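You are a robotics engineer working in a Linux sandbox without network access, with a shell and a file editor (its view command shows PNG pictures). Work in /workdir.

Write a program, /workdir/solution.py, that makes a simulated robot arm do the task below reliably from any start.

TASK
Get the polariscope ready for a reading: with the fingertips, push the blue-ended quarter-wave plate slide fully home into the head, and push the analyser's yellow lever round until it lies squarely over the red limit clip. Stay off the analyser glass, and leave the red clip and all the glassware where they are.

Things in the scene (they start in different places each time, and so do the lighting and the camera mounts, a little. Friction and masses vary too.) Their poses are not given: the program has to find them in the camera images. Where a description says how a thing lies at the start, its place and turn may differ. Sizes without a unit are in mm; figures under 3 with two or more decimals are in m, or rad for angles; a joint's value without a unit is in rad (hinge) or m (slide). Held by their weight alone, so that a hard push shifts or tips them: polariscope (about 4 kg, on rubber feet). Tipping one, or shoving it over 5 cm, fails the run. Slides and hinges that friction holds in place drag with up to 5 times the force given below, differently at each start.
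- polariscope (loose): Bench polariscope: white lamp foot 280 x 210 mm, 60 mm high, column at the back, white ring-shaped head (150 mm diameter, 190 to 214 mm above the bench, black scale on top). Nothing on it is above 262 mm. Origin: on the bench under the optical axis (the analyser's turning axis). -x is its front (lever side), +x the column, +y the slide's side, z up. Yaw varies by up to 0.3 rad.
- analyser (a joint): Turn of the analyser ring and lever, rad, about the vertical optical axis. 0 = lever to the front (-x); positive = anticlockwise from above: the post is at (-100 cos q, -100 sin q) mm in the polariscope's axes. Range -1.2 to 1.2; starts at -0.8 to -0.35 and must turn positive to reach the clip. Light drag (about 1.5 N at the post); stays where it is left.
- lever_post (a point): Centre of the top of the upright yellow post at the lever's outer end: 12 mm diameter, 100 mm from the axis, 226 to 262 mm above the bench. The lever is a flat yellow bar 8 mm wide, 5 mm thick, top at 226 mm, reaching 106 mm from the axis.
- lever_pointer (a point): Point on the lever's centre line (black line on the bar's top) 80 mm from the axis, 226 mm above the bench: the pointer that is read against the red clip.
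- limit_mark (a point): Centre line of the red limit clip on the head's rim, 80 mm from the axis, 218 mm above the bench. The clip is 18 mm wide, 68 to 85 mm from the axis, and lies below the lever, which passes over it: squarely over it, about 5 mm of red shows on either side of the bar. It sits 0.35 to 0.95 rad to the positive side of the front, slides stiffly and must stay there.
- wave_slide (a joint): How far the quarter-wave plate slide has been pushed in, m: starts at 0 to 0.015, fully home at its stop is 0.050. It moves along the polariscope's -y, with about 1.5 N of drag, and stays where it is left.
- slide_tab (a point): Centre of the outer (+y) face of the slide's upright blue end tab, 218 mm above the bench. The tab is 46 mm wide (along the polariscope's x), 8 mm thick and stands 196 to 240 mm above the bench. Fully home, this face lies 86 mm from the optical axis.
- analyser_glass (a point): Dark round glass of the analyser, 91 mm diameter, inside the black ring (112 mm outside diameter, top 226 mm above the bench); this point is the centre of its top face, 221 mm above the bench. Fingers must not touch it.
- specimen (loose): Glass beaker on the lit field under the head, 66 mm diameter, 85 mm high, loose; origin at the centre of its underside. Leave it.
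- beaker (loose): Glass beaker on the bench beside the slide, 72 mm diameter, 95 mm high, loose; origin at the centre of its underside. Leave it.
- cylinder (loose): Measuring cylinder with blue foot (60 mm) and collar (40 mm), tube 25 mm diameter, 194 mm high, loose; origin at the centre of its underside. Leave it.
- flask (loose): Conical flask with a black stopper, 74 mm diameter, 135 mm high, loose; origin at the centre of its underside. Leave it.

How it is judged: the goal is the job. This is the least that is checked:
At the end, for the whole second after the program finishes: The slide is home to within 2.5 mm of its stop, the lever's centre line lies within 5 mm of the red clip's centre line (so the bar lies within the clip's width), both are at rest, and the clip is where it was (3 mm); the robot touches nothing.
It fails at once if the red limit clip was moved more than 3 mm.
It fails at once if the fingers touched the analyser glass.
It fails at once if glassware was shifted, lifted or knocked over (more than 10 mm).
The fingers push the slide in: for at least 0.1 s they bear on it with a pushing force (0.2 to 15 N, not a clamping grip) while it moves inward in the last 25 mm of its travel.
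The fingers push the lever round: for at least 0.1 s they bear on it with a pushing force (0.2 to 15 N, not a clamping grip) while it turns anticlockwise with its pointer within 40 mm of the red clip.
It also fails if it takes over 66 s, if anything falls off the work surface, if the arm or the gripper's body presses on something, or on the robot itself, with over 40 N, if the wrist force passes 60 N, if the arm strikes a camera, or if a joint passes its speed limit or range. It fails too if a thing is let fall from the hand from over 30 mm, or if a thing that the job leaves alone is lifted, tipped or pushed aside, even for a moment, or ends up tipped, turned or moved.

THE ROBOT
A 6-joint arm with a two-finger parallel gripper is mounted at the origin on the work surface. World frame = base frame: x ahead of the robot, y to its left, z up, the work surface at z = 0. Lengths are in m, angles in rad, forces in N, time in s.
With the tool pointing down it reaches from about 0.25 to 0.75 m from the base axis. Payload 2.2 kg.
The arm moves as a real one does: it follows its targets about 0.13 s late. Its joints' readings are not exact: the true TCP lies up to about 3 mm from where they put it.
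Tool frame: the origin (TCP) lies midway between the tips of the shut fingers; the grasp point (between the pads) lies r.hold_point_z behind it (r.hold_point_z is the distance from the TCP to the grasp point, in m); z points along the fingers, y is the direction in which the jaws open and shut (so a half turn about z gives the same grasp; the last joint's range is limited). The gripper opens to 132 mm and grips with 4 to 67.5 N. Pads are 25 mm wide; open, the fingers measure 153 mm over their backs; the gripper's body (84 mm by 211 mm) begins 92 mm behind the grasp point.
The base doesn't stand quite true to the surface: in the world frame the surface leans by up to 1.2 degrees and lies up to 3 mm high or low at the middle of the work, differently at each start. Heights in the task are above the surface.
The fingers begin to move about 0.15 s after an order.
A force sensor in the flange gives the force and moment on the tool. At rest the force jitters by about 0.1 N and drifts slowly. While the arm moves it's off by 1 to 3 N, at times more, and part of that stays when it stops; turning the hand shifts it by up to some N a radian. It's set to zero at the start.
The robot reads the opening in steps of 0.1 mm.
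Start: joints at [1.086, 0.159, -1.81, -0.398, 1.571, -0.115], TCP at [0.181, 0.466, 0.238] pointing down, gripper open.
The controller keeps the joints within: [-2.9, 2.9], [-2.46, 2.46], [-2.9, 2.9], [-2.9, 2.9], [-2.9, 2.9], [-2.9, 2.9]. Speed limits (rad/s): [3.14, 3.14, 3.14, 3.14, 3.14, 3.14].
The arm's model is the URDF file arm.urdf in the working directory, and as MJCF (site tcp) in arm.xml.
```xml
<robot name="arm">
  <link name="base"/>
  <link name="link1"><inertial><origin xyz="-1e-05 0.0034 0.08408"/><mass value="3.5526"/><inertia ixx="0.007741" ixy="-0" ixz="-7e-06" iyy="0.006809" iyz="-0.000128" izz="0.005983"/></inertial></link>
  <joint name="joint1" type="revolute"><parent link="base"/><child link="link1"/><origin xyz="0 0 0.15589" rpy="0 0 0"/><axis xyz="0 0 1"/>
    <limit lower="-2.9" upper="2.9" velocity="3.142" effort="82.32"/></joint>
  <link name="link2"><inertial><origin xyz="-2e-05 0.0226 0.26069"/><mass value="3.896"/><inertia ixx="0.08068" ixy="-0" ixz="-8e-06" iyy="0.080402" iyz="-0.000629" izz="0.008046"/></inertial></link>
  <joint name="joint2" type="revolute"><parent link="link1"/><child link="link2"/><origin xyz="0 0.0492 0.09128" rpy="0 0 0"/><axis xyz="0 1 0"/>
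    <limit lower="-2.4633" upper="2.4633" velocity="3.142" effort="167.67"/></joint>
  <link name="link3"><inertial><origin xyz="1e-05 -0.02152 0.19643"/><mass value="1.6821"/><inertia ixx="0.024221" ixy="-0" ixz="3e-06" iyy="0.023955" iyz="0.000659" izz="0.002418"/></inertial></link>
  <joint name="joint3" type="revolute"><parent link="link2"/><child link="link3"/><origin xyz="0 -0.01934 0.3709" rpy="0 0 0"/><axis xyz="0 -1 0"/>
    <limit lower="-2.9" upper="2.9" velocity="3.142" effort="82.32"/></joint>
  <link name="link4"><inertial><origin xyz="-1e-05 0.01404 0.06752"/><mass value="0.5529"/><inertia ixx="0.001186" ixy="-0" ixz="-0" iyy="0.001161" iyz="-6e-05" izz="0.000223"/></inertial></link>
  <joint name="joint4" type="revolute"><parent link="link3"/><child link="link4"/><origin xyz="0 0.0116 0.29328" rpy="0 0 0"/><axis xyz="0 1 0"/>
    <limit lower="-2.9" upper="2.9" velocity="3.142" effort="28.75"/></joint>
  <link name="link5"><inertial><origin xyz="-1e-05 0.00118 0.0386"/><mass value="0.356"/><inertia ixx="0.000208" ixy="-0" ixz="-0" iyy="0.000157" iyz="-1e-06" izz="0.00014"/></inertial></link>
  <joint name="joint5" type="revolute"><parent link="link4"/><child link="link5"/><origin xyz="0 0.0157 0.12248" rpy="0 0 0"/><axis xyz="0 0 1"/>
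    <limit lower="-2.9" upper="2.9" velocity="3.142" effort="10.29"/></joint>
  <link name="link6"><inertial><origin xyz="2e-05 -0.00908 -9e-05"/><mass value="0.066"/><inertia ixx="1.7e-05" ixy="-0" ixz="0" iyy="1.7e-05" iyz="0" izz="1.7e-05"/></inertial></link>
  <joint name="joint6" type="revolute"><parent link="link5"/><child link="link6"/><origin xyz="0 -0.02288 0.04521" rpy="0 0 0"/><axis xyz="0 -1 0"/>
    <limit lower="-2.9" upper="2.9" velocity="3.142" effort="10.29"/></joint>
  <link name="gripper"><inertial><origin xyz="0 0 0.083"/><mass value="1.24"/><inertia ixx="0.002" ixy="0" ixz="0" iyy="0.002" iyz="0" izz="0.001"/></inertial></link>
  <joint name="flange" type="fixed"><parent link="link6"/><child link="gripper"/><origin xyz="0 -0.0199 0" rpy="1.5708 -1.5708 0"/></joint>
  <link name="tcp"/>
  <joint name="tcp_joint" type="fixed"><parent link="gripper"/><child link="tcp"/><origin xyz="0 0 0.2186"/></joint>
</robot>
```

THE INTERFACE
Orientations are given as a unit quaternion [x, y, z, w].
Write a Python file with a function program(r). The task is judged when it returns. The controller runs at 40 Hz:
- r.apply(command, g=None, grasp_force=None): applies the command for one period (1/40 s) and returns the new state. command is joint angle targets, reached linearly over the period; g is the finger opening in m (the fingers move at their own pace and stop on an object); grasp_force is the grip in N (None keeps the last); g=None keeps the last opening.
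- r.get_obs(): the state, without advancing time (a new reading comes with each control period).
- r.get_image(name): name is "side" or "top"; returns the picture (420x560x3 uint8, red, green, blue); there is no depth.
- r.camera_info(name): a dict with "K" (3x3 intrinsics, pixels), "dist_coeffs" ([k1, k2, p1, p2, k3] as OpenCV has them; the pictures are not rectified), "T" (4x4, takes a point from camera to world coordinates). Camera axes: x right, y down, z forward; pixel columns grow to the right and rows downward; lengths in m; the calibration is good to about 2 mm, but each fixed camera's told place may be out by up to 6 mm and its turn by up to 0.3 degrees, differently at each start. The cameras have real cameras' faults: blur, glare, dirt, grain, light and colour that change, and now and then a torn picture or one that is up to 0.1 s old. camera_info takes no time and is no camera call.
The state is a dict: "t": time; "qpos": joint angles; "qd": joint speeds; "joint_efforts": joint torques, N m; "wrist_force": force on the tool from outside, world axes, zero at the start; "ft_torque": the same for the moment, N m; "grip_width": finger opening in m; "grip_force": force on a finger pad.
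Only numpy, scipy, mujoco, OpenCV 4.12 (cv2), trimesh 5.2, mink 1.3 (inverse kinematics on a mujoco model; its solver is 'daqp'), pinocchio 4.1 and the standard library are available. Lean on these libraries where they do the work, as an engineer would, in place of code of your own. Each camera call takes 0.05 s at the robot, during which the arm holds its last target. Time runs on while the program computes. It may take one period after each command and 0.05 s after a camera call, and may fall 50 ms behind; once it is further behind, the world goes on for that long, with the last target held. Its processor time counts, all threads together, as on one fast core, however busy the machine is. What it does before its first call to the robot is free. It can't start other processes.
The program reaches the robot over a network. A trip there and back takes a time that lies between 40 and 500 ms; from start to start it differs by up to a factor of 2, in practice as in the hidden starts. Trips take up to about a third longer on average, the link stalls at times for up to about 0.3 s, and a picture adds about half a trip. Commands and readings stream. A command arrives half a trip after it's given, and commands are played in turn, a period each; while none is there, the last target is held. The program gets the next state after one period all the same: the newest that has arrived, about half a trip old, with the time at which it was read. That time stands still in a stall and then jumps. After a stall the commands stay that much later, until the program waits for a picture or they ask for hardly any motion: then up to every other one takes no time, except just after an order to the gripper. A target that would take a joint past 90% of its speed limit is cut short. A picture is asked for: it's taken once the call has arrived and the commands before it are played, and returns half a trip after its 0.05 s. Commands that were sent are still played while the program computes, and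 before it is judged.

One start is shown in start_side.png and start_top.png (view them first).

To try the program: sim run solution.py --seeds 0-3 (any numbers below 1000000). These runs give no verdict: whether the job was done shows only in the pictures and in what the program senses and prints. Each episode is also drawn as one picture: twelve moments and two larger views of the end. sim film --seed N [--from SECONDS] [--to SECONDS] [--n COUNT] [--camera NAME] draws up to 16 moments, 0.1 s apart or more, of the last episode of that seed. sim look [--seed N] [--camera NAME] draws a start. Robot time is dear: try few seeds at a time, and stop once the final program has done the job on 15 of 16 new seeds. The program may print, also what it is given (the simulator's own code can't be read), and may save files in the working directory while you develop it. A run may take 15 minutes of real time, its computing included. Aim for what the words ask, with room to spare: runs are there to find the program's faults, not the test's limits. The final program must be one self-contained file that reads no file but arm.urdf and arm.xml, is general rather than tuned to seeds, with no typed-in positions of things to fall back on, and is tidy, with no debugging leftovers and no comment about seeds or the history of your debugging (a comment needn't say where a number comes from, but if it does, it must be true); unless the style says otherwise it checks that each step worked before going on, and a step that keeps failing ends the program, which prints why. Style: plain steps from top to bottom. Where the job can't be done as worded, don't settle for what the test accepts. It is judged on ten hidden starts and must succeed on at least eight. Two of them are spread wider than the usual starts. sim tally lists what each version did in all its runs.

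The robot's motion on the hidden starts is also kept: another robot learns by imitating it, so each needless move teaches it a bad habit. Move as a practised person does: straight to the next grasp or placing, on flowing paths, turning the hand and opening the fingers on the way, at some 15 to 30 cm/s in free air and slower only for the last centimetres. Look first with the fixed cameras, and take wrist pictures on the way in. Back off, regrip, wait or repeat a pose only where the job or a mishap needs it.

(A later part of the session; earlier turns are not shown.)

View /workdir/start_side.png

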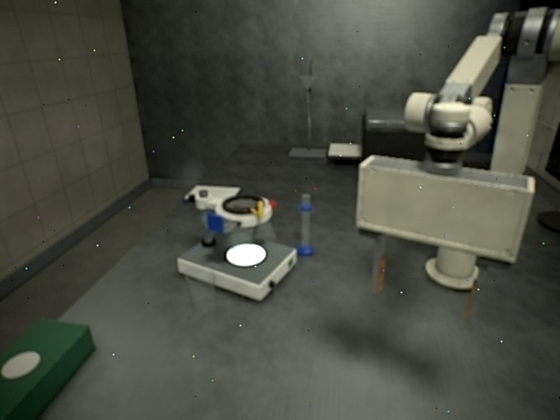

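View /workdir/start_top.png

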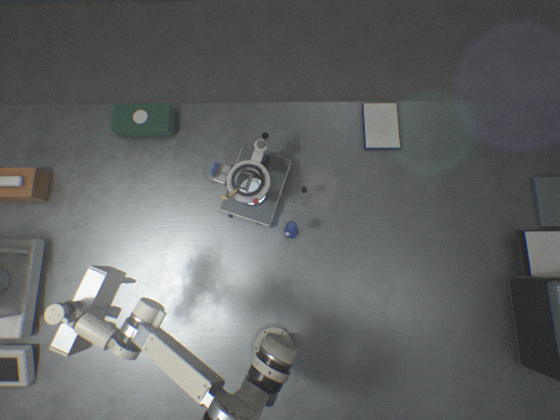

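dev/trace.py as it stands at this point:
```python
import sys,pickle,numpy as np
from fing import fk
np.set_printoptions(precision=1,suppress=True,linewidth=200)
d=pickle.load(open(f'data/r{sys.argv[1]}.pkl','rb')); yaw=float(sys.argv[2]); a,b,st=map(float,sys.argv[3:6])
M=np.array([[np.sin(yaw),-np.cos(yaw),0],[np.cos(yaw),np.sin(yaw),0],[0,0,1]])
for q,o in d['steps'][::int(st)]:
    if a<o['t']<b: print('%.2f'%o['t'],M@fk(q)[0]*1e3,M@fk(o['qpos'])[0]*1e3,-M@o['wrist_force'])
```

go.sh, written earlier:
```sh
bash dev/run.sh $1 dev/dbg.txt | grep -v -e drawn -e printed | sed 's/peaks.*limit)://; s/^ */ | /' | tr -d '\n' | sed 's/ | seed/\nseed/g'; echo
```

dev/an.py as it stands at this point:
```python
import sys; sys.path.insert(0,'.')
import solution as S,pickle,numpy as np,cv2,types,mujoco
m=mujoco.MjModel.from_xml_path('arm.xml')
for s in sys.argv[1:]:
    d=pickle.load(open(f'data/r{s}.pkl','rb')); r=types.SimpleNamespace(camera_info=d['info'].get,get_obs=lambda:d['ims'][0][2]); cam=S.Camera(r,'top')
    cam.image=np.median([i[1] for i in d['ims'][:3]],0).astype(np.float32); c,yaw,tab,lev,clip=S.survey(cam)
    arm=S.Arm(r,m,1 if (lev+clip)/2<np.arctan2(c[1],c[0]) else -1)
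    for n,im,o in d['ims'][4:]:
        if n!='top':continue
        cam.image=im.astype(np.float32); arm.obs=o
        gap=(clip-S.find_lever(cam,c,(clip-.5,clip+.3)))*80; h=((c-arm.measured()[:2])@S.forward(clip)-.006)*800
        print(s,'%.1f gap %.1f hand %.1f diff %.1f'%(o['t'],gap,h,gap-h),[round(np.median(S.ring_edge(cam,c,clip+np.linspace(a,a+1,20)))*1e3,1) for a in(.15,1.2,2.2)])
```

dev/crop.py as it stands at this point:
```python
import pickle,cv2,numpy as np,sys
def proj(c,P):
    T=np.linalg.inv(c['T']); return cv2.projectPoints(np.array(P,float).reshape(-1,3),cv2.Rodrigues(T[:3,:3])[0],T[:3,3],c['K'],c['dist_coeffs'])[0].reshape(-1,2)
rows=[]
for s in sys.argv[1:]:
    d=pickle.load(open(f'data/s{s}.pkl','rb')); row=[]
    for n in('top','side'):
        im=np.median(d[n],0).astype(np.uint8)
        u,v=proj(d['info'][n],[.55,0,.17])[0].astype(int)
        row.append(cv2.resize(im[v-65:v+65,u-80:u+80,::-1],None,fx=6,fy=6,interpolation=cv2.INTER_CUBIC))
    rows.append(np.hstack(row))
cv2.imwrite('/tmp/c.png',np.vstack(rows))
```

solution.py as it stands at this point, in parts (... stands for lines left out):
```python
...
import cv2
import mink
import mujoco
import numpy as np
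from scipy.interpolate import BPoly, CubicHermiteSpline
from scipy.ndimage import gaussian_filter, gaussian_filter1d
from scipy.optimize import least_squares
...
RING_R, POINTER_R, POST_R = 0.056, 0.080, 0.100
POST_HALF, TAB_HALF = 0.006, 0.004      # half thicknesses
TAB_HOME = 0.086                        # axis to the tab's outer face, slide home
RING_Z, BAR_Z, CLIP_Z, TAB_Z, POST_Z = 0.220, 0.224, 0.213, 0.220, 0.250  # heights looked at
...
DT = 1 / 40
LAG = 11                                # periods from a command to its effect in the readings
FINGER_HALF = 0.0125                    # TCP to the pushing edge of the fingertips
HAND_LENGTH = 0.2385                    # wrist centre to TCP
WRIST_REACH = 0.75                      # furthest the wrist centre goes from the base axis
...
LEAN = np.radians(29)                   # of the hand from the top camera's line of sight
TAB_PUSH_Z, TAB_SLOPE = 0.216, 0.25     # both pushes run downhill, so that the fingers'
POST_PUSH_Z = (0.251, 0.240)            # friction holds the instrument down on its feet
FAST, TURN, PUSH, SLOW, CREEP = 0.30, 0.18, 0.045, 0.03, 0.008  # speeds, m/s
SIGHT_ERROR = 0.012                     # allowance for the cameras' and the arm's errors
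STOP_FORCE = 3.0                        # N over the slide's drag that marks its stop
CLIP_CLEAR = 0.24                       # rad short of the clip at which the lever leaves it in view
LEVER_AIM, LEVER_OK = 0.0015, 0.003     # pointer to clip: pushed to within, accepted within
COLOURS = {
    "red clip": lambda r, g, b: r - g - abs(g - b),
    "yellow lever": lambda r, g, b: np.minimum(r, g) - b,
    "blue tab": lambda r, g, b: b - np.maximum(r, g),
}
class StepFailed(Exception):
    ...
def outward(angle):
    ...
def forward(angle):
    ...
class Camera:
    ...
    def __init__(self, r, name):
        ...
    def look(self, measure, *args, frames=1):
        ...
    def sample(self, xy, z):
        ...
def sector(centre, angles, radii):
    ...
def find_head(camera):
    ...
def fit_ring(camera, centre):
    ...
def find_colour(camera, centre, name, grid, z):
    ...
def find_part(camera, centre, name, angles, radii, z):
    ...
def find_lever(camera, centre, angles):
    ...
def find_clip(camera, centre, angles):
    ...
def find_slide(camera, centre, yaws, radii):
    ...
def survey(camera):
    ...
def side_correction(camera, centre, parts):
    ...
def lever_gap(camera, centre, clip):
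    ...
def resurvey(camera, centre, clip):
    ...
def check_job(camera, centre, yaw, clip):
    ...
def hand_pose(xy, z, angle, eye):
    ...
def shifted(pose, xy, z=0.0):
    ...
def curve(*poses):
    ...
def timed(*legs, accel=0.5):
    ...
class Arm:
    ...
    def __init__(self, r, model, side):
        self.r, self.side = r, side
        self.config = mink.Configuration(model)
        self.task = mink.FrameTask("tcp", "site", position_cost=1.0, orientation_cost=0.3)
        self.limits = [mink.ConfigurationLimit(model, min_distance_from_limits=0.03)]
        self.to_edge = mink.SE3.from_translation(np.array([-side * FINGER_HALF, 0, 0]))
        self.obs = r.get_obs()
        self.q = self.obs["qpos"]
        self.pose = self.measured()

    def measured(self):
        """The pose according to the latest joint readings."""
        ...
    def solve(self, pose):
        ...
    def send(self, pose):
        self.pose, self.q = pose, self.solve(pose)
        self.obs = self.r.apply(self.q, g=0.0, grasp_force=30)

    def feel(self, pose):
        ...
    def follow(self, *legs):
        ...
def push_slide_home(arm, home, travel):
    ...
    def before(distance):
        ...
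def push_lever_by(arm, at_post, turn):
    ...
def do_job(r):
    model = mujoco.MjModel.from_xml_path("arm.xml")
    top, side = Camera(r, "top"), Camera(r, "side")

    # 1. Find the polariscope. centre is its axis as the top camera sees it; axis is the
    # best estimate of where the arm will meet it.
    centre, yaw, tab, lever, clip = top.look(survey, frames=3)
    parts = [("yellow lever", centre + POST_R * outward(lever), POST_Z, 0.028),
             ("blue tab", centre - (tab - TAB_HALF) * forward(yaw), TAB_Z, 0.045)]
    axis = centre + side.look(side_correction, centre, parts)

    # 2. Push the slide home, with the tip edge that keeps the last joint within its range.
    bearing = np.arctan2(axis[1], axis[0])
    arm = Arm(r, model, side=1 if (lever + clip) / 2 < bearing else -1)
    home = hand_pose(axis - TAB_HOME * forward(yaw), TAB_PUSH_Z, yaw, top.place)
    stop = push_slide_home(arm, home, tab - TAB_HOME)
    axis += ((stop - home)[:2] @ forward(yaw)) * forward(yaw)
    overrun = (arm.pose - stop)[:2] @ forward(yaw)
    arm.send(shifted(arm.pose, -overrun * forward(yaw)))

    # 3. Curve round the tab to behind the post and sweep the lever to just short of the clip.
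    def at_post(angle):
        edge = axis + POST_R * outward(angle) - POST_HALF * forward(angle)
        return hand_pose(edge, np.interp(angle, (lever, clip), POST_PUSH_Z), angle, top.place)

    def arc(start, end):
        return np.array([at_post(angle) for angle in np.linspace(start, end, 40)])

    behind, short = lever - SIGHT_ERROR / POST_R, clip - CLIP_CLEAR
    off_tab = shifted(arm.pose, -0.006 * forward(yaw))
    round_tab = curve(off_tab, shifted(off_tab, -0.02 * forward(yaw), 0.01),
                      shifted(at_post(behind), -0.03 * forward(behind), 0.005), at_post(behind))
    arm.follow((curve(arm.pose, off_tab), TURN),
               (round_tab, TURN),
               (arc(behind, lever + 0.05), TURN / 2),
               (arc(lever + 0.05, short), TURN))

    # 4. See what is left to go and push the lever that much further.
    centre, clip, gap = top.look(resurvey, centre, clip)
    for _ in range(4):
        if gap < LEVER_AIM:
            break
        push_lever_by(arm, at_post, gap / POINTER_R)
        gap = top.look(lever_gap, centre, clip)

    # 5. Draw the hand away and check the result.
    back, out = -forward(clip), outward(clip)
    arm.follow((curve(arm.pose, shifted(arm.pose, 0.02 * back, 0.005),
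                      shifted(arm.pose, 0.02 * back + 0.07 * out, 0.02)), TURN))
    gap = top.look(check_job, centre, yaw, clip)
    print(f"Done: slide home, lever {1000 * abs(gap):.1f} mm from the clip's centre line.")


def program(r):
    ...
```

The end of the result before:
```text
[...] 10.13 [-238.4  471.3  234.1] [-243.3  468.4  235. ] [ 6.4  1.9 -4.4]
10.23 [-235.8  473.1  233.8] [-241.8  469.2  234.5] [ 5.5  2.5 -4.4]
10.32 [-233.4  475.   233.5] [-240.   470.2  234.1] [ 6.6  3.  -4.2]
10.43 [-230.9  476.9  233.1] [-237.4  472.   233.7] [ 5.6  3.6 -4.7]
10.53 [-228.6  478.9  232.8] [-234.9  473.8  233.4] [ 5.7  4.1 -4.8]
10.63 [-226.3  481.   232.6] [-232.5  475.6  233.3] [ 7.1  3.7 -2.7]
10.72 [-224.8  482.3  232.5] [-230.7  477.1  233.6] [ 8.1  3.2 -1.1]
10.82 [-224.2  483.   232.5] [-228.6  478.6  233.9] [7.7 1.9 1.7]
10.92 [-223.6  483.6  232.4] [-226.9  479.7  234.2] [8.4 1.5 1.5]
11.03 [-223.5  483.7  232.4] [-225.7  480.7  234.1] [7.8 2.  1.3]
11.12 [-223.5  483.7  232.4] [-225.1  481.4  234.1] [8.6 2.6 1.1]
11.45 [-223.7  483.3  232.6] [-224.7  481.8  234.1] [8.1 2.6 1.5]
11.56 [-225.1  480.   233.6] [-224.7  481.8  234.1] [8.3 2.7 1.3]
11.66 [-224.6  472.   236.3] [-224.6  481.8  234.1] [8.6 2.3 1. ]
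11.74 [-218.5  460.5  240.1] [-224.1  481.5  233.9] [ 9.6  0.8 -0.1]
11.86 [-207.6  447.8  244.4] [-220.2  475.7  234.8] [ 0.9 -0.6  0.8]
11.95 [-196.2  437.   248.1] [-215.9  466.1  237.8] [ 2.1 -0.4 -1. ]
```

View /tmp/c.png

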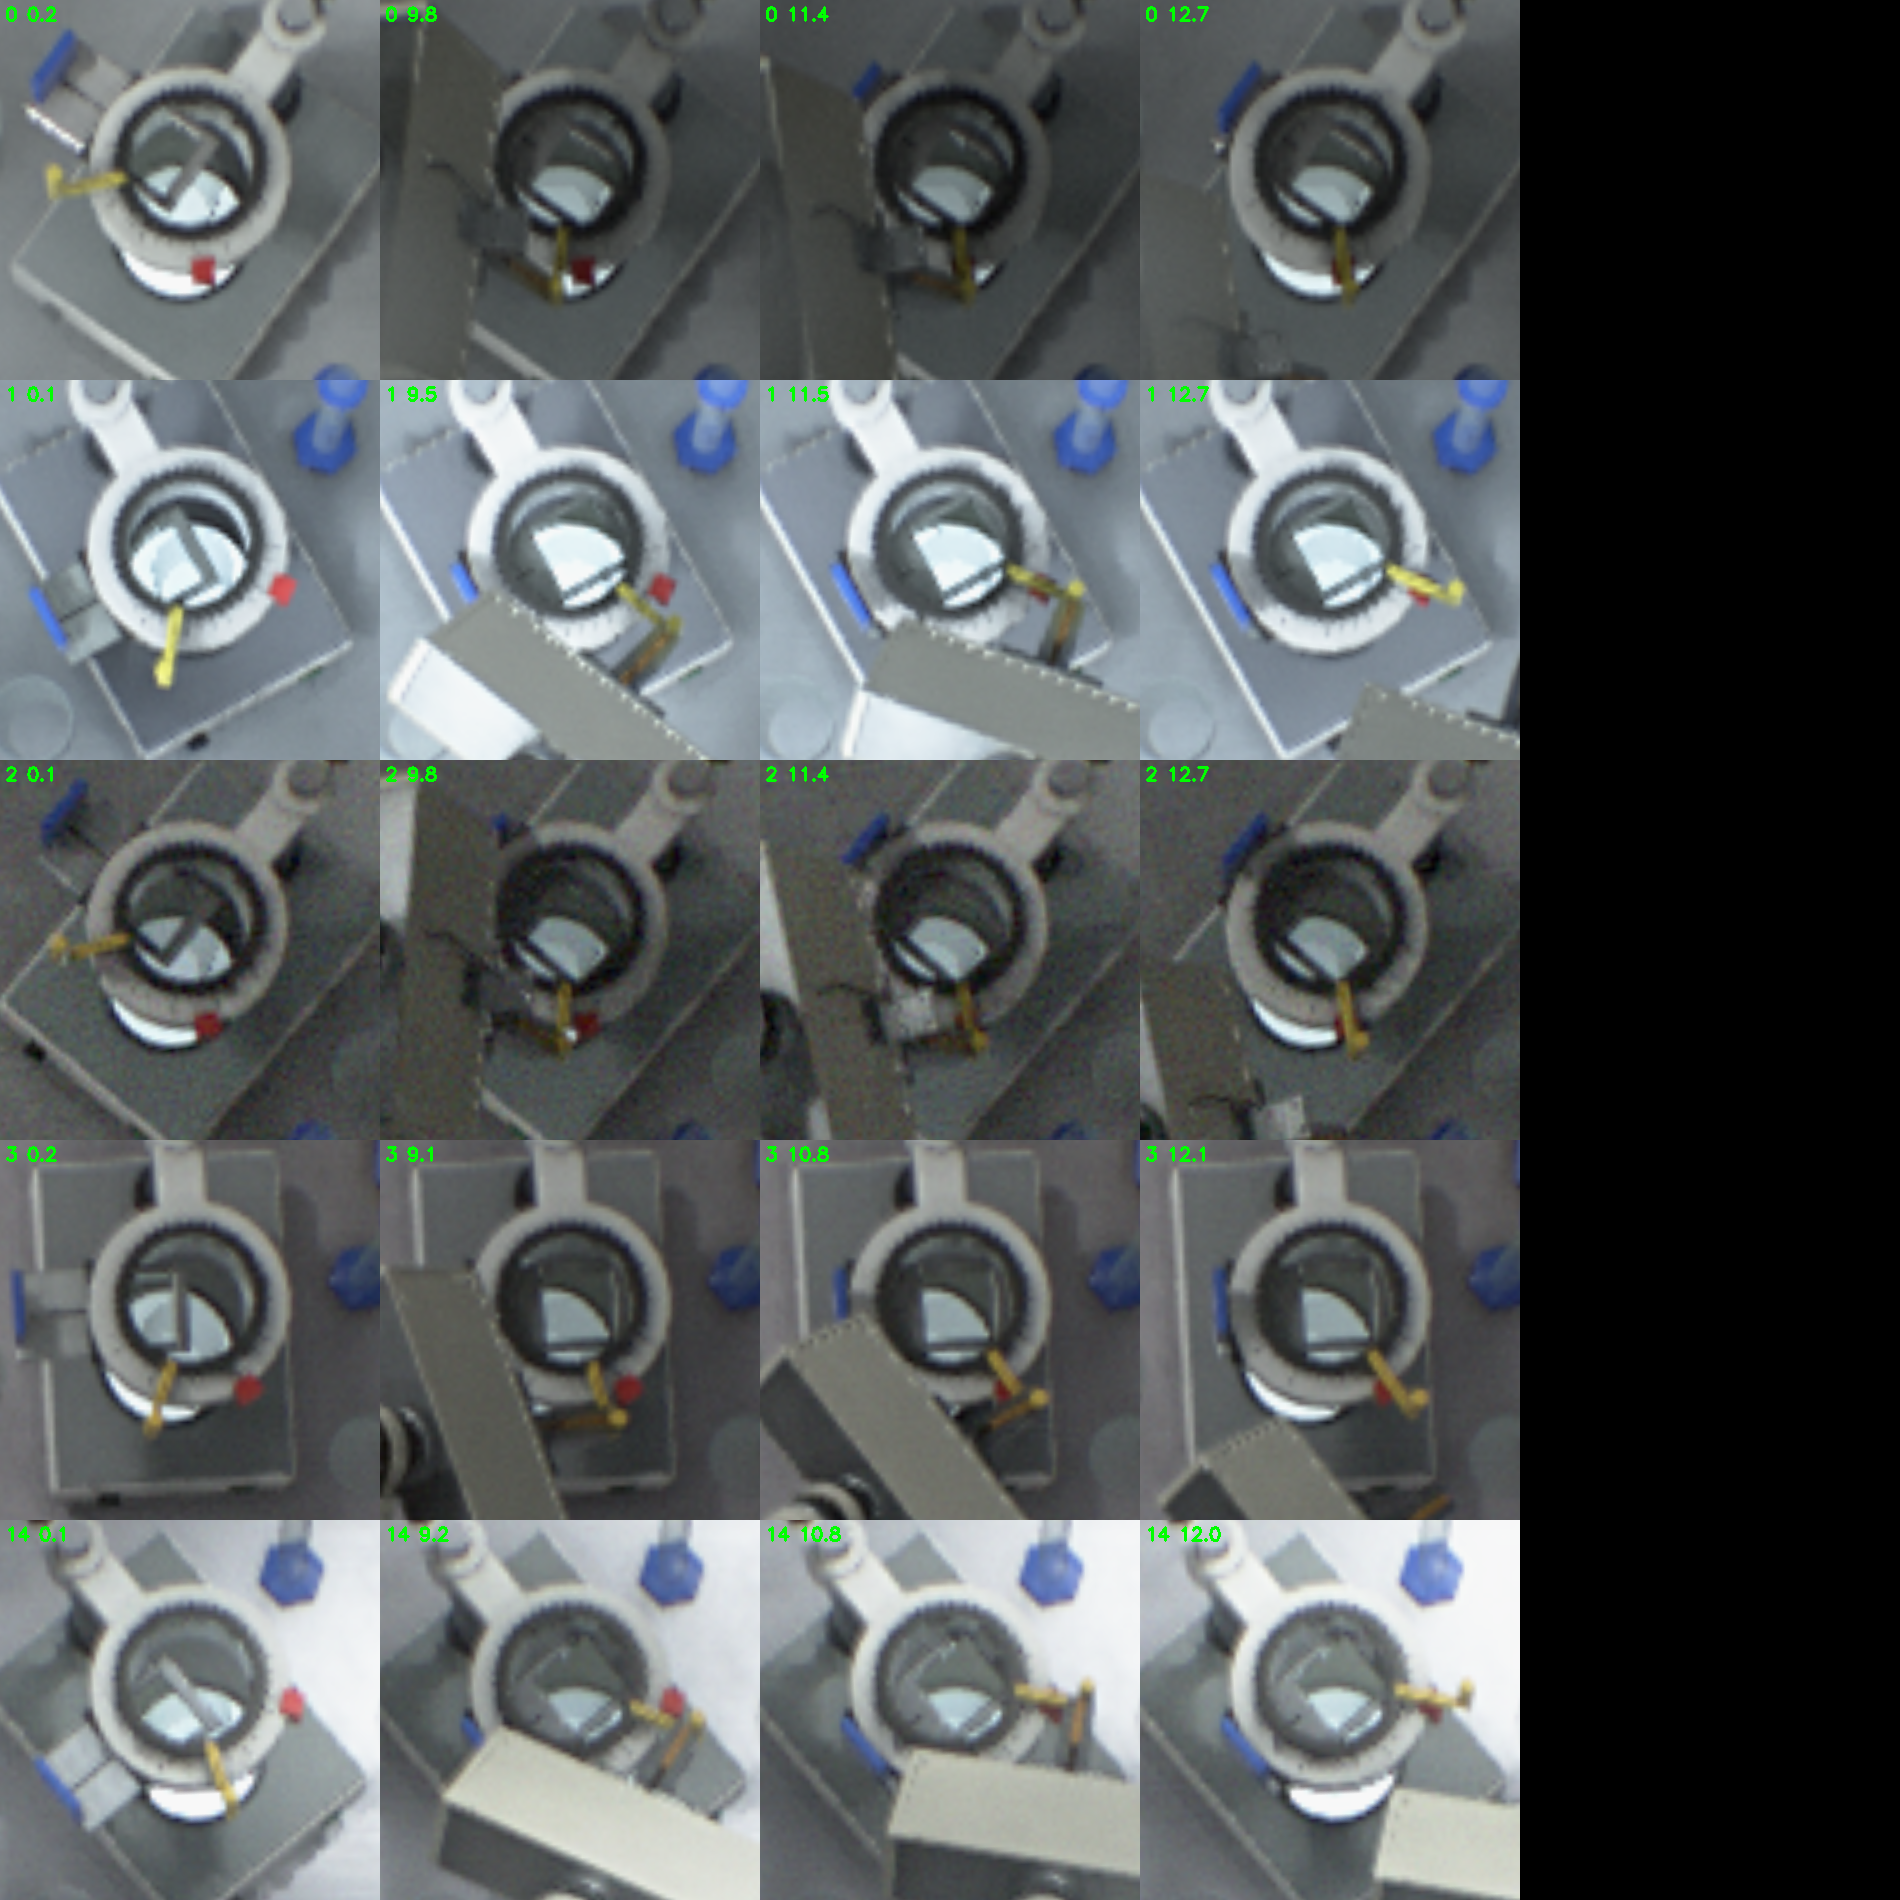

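```bash
cd /workdir; python3 - <<'E'
s=open('solution.py').read()
i=s.index('    back, out ='); j=s.index('    gap = top.look(check_job')
s=s[:i]+'''    back, out = -forward(clip), outward(clip)
    off_post = shifted(arm.pose, 0.008 * back)
    away = curve(off_post, shifted(off_post, 0.015 * back),
                 shifted(off_post, 0.015 * back + 0.07 * out, 0.025))
    arm.follow((curve(arm.pose, off_post), TURN), (away, TURN))
'''+s[j:]
open('solution.py','w').write(s)
E
cat > dev/ends.py <<'E'
import sys; sys.path.insert(0,'.')
import solution as S,pickle,numpy as np,cv2,types
T=[]
for s in sys.argv[1:]:
    d=pickle.load(open(f'data/r{s}.pkl','rb')); cam=S.Camera(types.SimpleNamespace(camera_info=d['info'].get),'top'); cam.image=d['ims'][0][1].astype(np.float32); c=S.find_head(cam)
    k=np.linspace(.125,-.125,320); g=np.stack(np.meshgrid(k,k,indexing='ij'),-1)+c-[.02,0]
    t=[i for i in d['ims'] if i[0]=='top' and i[2]['t']>5]; row=[]
    for i in (t[-3],t[-1]):
        cam.image=i[1]; x=cam.sample(g,.22); cv2.putText(x,s,(5,20),0,.6,(0,255,0),2); row.append(x)
    sd=[i[1].mean(2) for i in d['ims'] if i[0]=='side']; f=lambda x:np.clip(128+200*np.log((x+5)/(cv2.GaussianBlur(x,(0,0),6)+5)),0,255)
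    cs=S.Camera(types.SimpleNamespace(camera_info=d['info'].get),'side'); cs.image=np.dstack([f(sd[0]),f(sd[-1]),f(sd[-1])]).astype(np.uint8)
    U,Z=np.meshgrid(k*2,k*2+.09); row.append(cs.sample(c+U[...,None]*[.95,.3],Z)); T.append(np.hstack(row))
cv2.imwrite('/tmp/c.png',np.vstack([np.hstack(T[i:i+2]) for i in range(0,len(T),2)])[...,::-1])
E
bash dev/go.sh 100-107; python3 dev/ends.py $(seq 100 107)
```

View /tmp/c.png

```text

seed 100: ran (13.66 s, 0.07 s of it while the program computed) | {'wrist_N': 15.62, 'joint_speed': 0.33} | find_slide 133.5 | survey [ 0.59  -0.028 -0.612  0.134 -0.358  0.579] | side_correction [3.2 0.9] | push_slide_home -5.9 t 6.24 side 1 | lever_gap 23.7 | resurvey shift [-0.5 -0.2] clip 0.2 | lever_gap -3.2 | find_slide 88.7 | lever_gap -2.6 | Done: slide home, lever 2.6 mm from the clip's centre line.
seed 101: ran (13.82 s, 0.05 s of it while the program computed) | {'wrist_N': 16.48, 'joint_speed': 0.51} | find_slide 132.3 | survey [ 0.6    0.053  0.516  0.132 -0.639  0.369] | side_correction [1.  0.3] | push_slide_home -2.1 t 6.04 side -1 | lever_gap 24.3 | resurvey shift [-0.1  0.5] clip 0.7 | lever_gap -1.0 | find_slide 84.9 | lever_gap -1.2 | Done: slide home, lever 1.2 mm from the clip's centre line.
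seed 102: ran (13.8 s, 0.06 s of it while the program computed) | {'wrist_N': 15.52, 'joint_speed': 0.53} | find_slide 136.2 | survey [ 0.567  0.096  0.427  0.136 -0.694  0.753] | side_correction [-2.3 -0.7] | push_slide_home 0.1 t 6.11 side -1 | lever_gap 19.2 | resurvey shift [ 0.2 -0.2] clip 0.1 | lever_gap -1.0 | find_slide 86.1 | lever_gap -1.2 | Done: slide home, lever 1.2 mm from the clip's centre line.
seed 103: ran (15.02 s, 0.05 s of it while the program computed) | {'wrist_N': 13.78, 'joint_speed': 0.55} | find_slide 131.1 | survey [ 0.48  -0.169 -0.42   0.131 -0.769  0.846] | side_correction [-2.4 -0.4] | push_slide_home 5.5 t 7.14 side 1 | lever_gap 25.0 | resurvey shift [-0.3 -0.2] clip 0.7 | lever_gap 0.8 | find_slide 86.7 | lever_gap 1.1 | Done: slide home, lever 1.1 mm from the clip's centre line.
seed 104: ran (14.66 s, 0.05 s of it while the program computed) | {'wrist_N': 11.0, 'joint_speed': 0.46} | find_slide 135.4 | survey [ 0.593  0.066  0.115  0.135 -0.665  0.776] | side_correction [0.2 0.1] | push_slide_home 3.2 t 6.77 side -1 | lever_gap 25.8 | resurvey shift [-0.1 -0.2] clip 0.1 | lever_gap 1.0 | find_slide 86.6 | lever_gap 0.7 | Done: slide home, lever 0.7 mm from the clip's centre line.
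seed 105: ran (14.32 s, 0.07 s of it while the program computed) | {'wrist_N': 12.93, 'joint_speed': 0.48} | find_slide 133.4 | survey [ 0.57   0.054  0.046  0.133 -0.506  0.854] | side_correction [-4.4 -1.2] | push_slide_home 4.5 t 6.67 side -1 | lever_gap 22.1 | resurvey shift [-0.5  0.1] clip 0.5 | lever_gap -1.2 | find_slide 87.7 | lever_gap -1.3 | Done: slide home, lever 1.3 mm from the clip's centre line.
seed 106: ran (13.9 s, 0.07 s of it while the program computed) | {'wrist_N': 16.26, 'joint_speed': 0.36} | find_slide 137.8 | survey [ 0.6   -0.022 -0.208  0.138 -0.639  0.633] | side_correction [0.9 0.3] | push_slide_home -5.3 t 6.28 side 1 | lever_gap 22.5 | resurvey shift [ 0.2 -0.1] clip -0.1 | lever_gap -1.2 | find_slide 88.1 | lever_gap -1.7 | Done: slide home, lever 1.7 mm from the clip's centre line.
seed 107: ran (13.02 s) | {'wrist_N': 18.0, 'joint_speed': 0.4} | find_slide 133.4 | survey [ 0.509 -0.038 -0.171  0.133 -0.387  0.653] | side_correction [2.4 0.4] | push_slide_home -6.5 t 5.78 side -1 | lever_gap 23.1 | resurvey shift [-0.1  0.1] clip 0.5 | lever_gap -0.6 | find_slide 87.1 | lever_gap -0.9 | Done: slide home, lever 0.9 mm from the clip's centre line. | 8 run
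```

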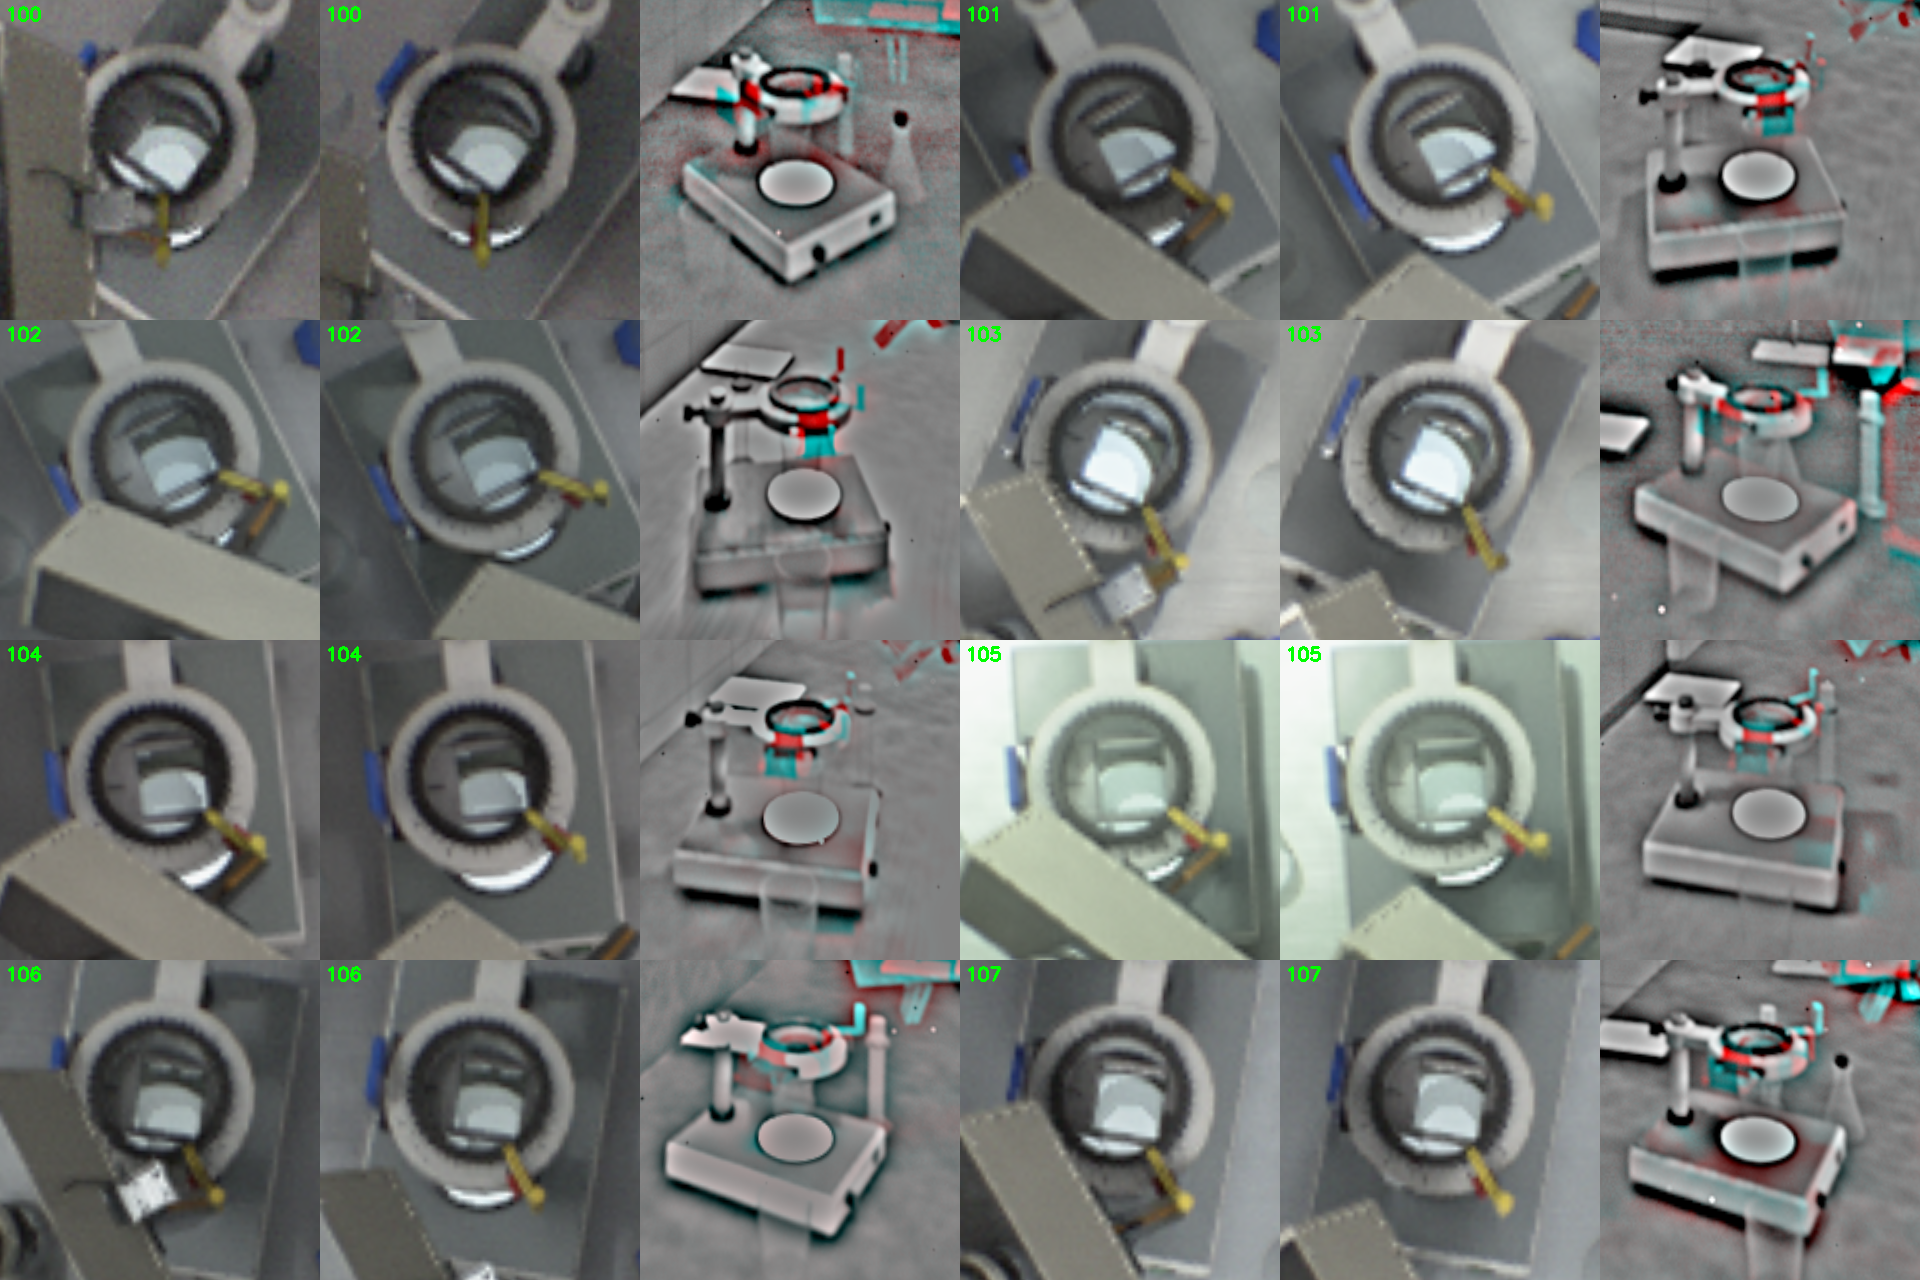

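```bash
cd /workdir; cat > dev/an.py <<'E'
import sys; sys.path.insert(0,'.')
import solution as S,pickle,numpy as np,cv2,types,mujoco,glob
m=mujoco.MjModel.from_xml_path('arm.xml')
for s in sys.argv[1:]:
    d=pickle.load(open(f'data/r{s}.pkl','rb')); r=types.SimpleNamespace(camera_info=d['info'].get,get_obs=lambda:d['ims'][0][2]); cam=S.Camera(r,'top')
    cam.image=np.median([i[1] for i in d['ims'][:3]],0).astype(np.float32); c,yaw,tab,lev,clip=S.survey(cam)
    arm=S.Arm(r,m,1 if (lev+clip)/2<np.arctan2(c[1],c[0]) else -1); out=s
    for n,im,o in d['ims'][4:7]:
        cam.image=im.astype(np.float32); arm.obs=o
        gap=S.lever_gap(cam,c,clip)*1e3; p=arm.measured(); a=clip-gap/80; h=((c-p[:2])@S.forward(a)-.006)*800
        out+=' | gap %.1f handlag %.1f rad %.1f z %.0f'%(gap,h,(p[:2]-c)@S.outward(a)*1e3,p[2]*1e3)
    post=S.find_part(cam,c,'yellow lever',(clip-.3,clip+.3),(.085,.115),.241)[0]
    print(out,'post gap %.1f'%((clip-post)*80))
A=[]
for f in glob.glob('data/s*.pkl')+glob.glob('data/r1??.pkl'):
    d=pickle.load(open(f,'rb')); cam=S.Camera(types.SimpleNamespace(camera_info=d['info'].get),'top')
    cam.image=np.median(d['top'] if 'top' in d else [i[1] for i in d['ims'][:3]],0).astype(np.float32); c,yaw,tab,lev,clip=S.survey(cam)
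    a,rr=S.find_part(cam,c,'red clip',(clip-.3,clip+.3),(.06,.093),S.CLIP_Z); A.append([(c+.077*S.outward(a)-cam.place[:2])@S.outward(a)/1.08,rr*1e3])
A=np.array(A); print(np.polyfit(*A.T,1,cov=True),A.mean(0),A.std(0))
E
python3 dev/an.py $(seq 100 107) 0 1 2 3 14; python3 dev/trace.py 100 -.15 7.6 11.5 3
```

```text
100 | gap 23.5 handlag 1.6 rad 90.6 z 247 | gap -3.3 handlag 1.9 rad 88.2 z 245 | gap -2.8 handlag 20.7 rad 162.5 z 265 post gap -2.8
101 | gap 23.7 handlag -1.2 rad 96.9 z 245 | gap -1.8 handlag -2.7 rad 96.2 z 244 | gap -1.9 handlag 16.2 rad 168.0 z 265 post gap -2.8
102 | gap 19.1 handlag 1.5 rad 101.9 z 243 | gap -1.1 handlag 2.3 rad 101.9 z 240 | gap -1.3 handlag 21.8 rad 170.9 z 265 post gap -2.0
103 | gap 24.2 handlag -8.5 rad 106.2 z 243 | gap 0.1 handlag -7.8 rad 106.7 z 240 | gap 0.4 handlag 9.6 rad 176.5 z 265 post gap 1.9
104 | gap 25.8 handlag -7.3 rad 101.4 z 245 | gap 0.9 handlag -8.7 rad 102.2 z 243 | gap 0.6 handlag 8.5 rad 172.1 z 266 post gap -0.6
105 | gap 21.6 handlag -3.5 rad 107.4 z 244 | gap -1.7 handlag -0.7 rad 107.1 z 240 | gap -1.9 handlag 19.0 rad 176.4 z 265 post gap -1.7
106 | gap 22.6 handlag 1.4 rad 97.1 z 242 | gap -1.1 handlag 0.7 rad 95.9 z 242 | gap -1.5 handlag 21.1 rad 165.1 z 265 post gap -2.4
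107 | gap 22.6 handlag 2.2 rad 95.2 z 242 | gap -1.0 handlag 1.4 rad 93.9 z 243 | gap -1.3 handlag 20.5 rad 163.4 z 265 post gap -1.8
0 | gap 18.0 handlag 0.8 rad 100.7 z 241 | gap 0.2 handlag -0.5 rad 100.1 z 240 | gap -0.6 handlag 15.6 rad 170.1 z 260 post gap -0.4
1 | gap 23.1 handlag -8.1 rad 101.1 z 244 | gap -0.3 handlag -7.5 rad 103.9 z 240 | gap -0.2 handlag 6.5 rad 173.7 z 259 post gap -0.6
2 | gap 19.6 handlag -2.4 rad 100.8 z 242 | gap 0.2 handlag -2.2 rad 101.2 z 242 | gap 0.0 handlag 12.3 rad 171.0 z 260 post gap -0.4
3 | gap 24.9 handlag -0.3 rad 96.6 z 247 | gap -0.6 handlag -1.5 rad 94.9 z 245 | gap -1.4 handlag 15.8 rad 166.3 z 260 post gap -1.7
14 | gap 18.5 handlag -2.7 rad 99.1 z 248 | gap 0.6 handlag -4.0 rad 101.5 z 243 | gap -0.9 handlag 13.7 rad 171.8 z 259 post gap 1.6
(array([-0.65809005, 76.83022278]), array([[2.91219859, 0.50815233],
       [0.50815233, 0.10310504]])) [-0.17449096 76.94505355] [0.0704091  0.56547515]
7.66 [-142.   524.6  245.4] [-155.8  543.6  247.4] [ 0.3  1.8 -1.1]
7.72 [-135.9  518.6  244.3] [-152.4  540.4  247.1] [ 0.5  1.3 -0.6]
7.82 [-129.1  512.8  243. ] [-148.3  536.7  246.8] [ 5.1 -3.4 -0.7]
7.88 [-121.9  507.8  241.8] [-145.8  533.9  246.9] [ 4.9 -3.9 -2.2]
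7.96 [-114.5  503.5  240.6] [-141.3  529.2  246.3] [ 5.7 -4.9 -3.5]
8.03 [-107.9  500.3  239.5] [-135.5  524.   245.8] [ 5.4 -5.4 -5.1]
8.12 [-102.8  498.2  238.7] [-127.8  518.4  245. ] [ 3.8 -8.3 -3.9]
8.18 [-99.2 497.  238.2] [-121.5  514.1  244.2] [ 3.7 -7.8 -4.8]
8.25 [-97.4 496.4 237.9] [-115.3  510.3  243.6] [ 4.7 -8.5 -6.7]
8.33 [-96.9 496.2 237.8] [-108.1  506.5  242.9] [ 3.9 -9.  -7.5]
8.42 [-96.9 496.2 237.8] [-102.4  503.9  242.4] [  6.  -10.1  -6.9]
8.48 [-96.9 496.2 237.8] [-99.2 502.6 242.1] [  5.5 -10.2  -8. ]
8.78 [-96.2 496.  237.7] [-95.8 501.5 241.8] [  6.4 -10.1  -7.7]
8.85 [-93.9 495.4 237.4] [-95.7 501.5 241.8] [  6.4 -10.   -7.4]
8.92 [-91.7 494.8 237.1] [-95.7 501.6 241.8] [ 6.6 -9.6 -8.5]
8.99 [-89.4 494.3 236.7] [-94.8 501.5 241.8] [ 7.1 -9.  -9. ]
9.07 [-87.2 493.8 236.4] [-93.  501.1 241.6] [ 6.4 -9.1 -9.7]
9.14 [-84.9 493.4 236.1] [-90.9 500.5 241.5] [ 6.1 -9.4 -9.1]
9.22 [-82.6 493.  235.7] [-88.9 500.  241.3] [  6.4  -9.8 -10.5]
9.29 [-80.3 492.7 235.4] [-86.8 499.6 241.1] [ 6.6 -9.3 -9.8]
9.37 [-78.  492.4 235.1] [-84.6 499.2 240.9] [ 7.7 -9.8 -9.6]
9.45 [-75.7 492.2 234.7] [-82.2 498.8 240.6] [  8.1  -8.9 -10.9]
9.53 [-73.4 492.  234.4] [-80.  498.5 240.4] [  8.4  -9.3 -10.4]
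9.60 [-71.1 491.9 234.2] [-77.8 498.3 240.2] [  8.8  -9.7 -10.8]
9.67 [-68.8 491.9 234.1] [-75.9 498.1 240. ] [  7.7  -9.3 -10.6]
9.74 [-67.2 491.9 234.1] [-73.8 497.9 239.8] [  9.4  -8.9 -11.6]
9.82 [-66.5 491.9 234. ] [-71.8 497.7 239.6] [  9.2  -9.3 -11.5]
9.89 [-65.9 491.9 234. ] [-70.  497.5 239.5] [  8.5  -9.7 -11.8]
9.97 [-65.3 491.9 234. ] [-68.7 497.3 239.4] [  9.5  -9.1 -11.5]
10.03 [-64.9 491.9 234. ] [-67.9 497.2 239.3] [  9.1  -9.7 -10.9]
10.12 [-64.6 491.9 234. ] [-67.3 497.2 239.3] [  8.9  -9.1 -10.3]
10.20 [-64.5 491.9 234. ] [-66.8 497.2 239.3] [  9.7  -8.8 -10. ]
10.27 [-64.3 491.9 234. ] [-66.5 497.2 239.3] [  9.4  -8.6 -10.8]
10.34 [-64.2 491.9 234. ] [-66.2 497.2 239.3] [ 10.   -8.7 -11.1]
10.43 [-64.1 491.9 234. ] [-66.1 497.2 239.3] [  9.7  -8.7 -11.3]
10.71 [-65.  491.8 234. ] [-65.8 497.2 239.3] [ 10.1  -9.3 -11.4]
10.78 [-68.3 491.4 234. ] [-65.8 497.2 239.3] [  9.6  -9.2 -11.5]
10.86 [-73.8 489.6 234.4] [-65.8 497.2 239.3] [  9.7  -9.3 -11.3]
10.93 [-78.5 483.2 236.5] [-65.8 497.2 239.3] [  7.7  -9.3 -11. ]
11.00 [-80.8 472.6 240.1] [-66.8 496.3 238.9] [ 2.9 -3.9 -6. ]
11.07 [-81.4 460.1 244.5] [-69.6 491.3 235.7] [ 0.5 -0.8  0.9]
11.16 [-81.1 447.7 248.9] [-74.9 484.7 236.3] [ 2.1 -1.7 -1.1]
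11.22 [-80.3 437.  252.7] [-78.  476.  239.2] [ 1.1 -0.6 -0.7]
11.30 [-79.6 428.9 255.7] [-79.6 464.2 243.5] [ 2.7 -0.4 -1.1]
11.37 [-79.  423.4 257.7] [-79.9 453.5 247.6] [ 1.  -0.9 -1.4]
11.45 [-78.7 420.5 258.7] [-79.4 441.4 252.4] [ 2.3 -0.7 -1.9]
```

```bash
cd /workdir; python3 - <<'E'
s=open('solution.py').read()
def rep(a,b):
    global s
    assert s.count(a)==1,a
    s=s.replace(a,b)
rep('''        self.pose = self.measured()

''','''        self.pose = self.measured()
        self.trail, self.trim = [self.pose], 0.0

''')
rep('''        self.pose, self.q = pose, self.solve(pose)
        self.obs = self.r.apply(self.q, g=0.0, grasp_force=30)
''','''        """Command a pose, trimmed sideways where joint friction keeps the hand off its track."""
        read_at = self.obs["t"]
        self.pose, self.trail = pose, self.trail[-2 * LAG:] + [pose]
        self.q = self.solve(shifted(pose, self.trim * outward(pose[3])))
        self.obs = self.r.apply(self.q, g=0.0, grasp_force=30)
        if self.obs["t"] != read_at:
            errors = (self.trail - self.measured())[:, :2]
            nearest = np.linalg.norm(errors, axis=1).argmin()
            off_track = errors[nearest] @ outward(self.trail[nearest][3])
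            self.trim = np.clip(0.99 * self.trim + 0.07 * off_track, -0.007, 0.007)
''')
rep("push_lever_by(arm, at_post, gap / POINTER_R)","push_lever_by(arm, at_post, 0.97 * gap / POINTER_R)  # err short: a push cannot pull back")
open('solution.py','w').write(s)
E
cat >> dev/dbg.txt <<'E'
_send=Arm.send; _M=[]
def _s(a,p): _send(a,p); _M.append(np.r_[a.measured()[:2],a.trim])
Arm.send=_s
_plb=push_lever_by
def push_lever_by(arm,at,turn):
    n=len(_M); _plb(arm,at,turn); ax=(at(0.)[:2]+at(np.pi)[:2])/2; M=np.array(_M[n-60::10])
    print('rad',(np.linalg.norm(M[:,:2]-ax,axis=1)*1e3-100).round().astype(int),'trim',(M[:,2]*1e3).round().astype(int))
E
bash dev/go.sh 100-101; bash dev/go.sh 1-3
```

```text

seed 100: ran (13.52 s, 0.07 s of it while the program computed) | {'wrist_N': 19.99, 'joint_speed': 0.33} | find_slide 133.5 | survey [ 0.59  -0.028 -0.612  0.134 -0.358  0.579] | side_correction [3.2 0.9] | push_slide_home -5.9 t 6.18 side 1 | lever_gap 23.6 | resurvey shift [-0.3 -0.1] clip 0.5 | rad [-6 -3  2 -1 -2 -2 -1 -1 -1 -1 -1 -1 -1] trim [1 2 1 0 1 3 4 4 4 4 5 5 5] | lever_gap -0.7 | find_slide 88.3 | lever_gap -0.4 | Done: slide home, lever 0.4 mm from the clip's centre line.
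seed 101: ran (13.72 s, 0.05 s of it while the program computed) | {'wrist_N': 16.22, 'joint_speed': 0.52} | find_slide 132.3 | survey [ 0.6    0.053  0.516  0.132 -0.639  0.369] | side_correction [1.  0.3] | push_slide_home -2.1 t 6.04 side -1 | lever_gap 24.3 | resurvey shift [-0.1  0.2] clip 0.4 | rad [ 2  1 -1 -1 -2 -2  1  1  1  0  0  0] trim [-1 -1  0  1  2  3  3  3  3  2  2  2] | lever_gap 0.3 | find_slide 85.2 | lever_gap 0.1 | Done: slide home, lever 0.1 mm from the clip's centre line. | 2 run

seed 1: ran (14.37 s) | {'wrist_N': 19.31, 'joint_speed': 0.6} | find_slide 121.0 | survey [ 0.521 -0.013  0.48   0.121 -0.65   0.661] | side_correction [0.4 0.1] | push_slide_home 5.9 t 6.42 side -1 | lever_gap 23.4 | resurvey shift [ 0.1 -0.3] clip -0.0 | rad [-1  0 -1 -2 -1  0  2  1  1  1  1  1  1] trim [ 0  0  1  1  2  3  2  1  0 -1 -1 -2 -2] | lever_gap 0.9 | find_slide 85.6 | lever_gap 1.0 | Done: slide home, lever 1.0 mm from the clip's centre line.
seed 2: ran (15.02 s, 0.07 s of it while the program computed) | {'wrist_N': 14.51, 'joint_speed': 0.36} | find_slide 128.8 | survey [ 0.612 -0.146 -0.721  0.129 -0.548  0.896] | side_correction [-0.6 -0.2] | push_slide_home 0.2 t 6.70 side 1 | lever_gap 19.4 | resurvey shift [0.3 0.1] clip -0.5 | rad [-1 -3 -2 -1  0  5  5  4  0 -1 -1  0] trim [ 3  5  6  6  6  3  0 -3 -4 -2 -1 -1] | lever_gap 2.0 | rad [ 5  5  1 -1 -1  0  0  0] trim [ 1 -2 -4 -3 -2 -1  0  0] | lever_gap -0.6 | find_slide 89.5 | lever_gap -0.7 | Done: slide home, lever 0.7 mm from the clip's centre line.
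seed 3: ran (13.87 s) | {'wrist_N': 17.64, 'joint_speed': 0.58} | find_slide 132.0 | survey [ 0.608 -0.191  0.02   0.132 -0.333  0.564] | side_correction [0.6 0.2] | push_slide_home -5.3 t 6.41 side -1 | lever_gap 25.5 | resurvey shift [ 0.1 -0.4] clip 0.1 | rad [-3 -1  0  0 -2 -2  0 -1 -1 -1 -1  0] trim [1 0 0 1 1 2 3 3 3 4 4 4] | lever_gap -0.4 | find_slide 86.5 | lever_gap -1.0 | Done: slide home, lever 1.0 mm from the clip's centre line. | 3 run
```

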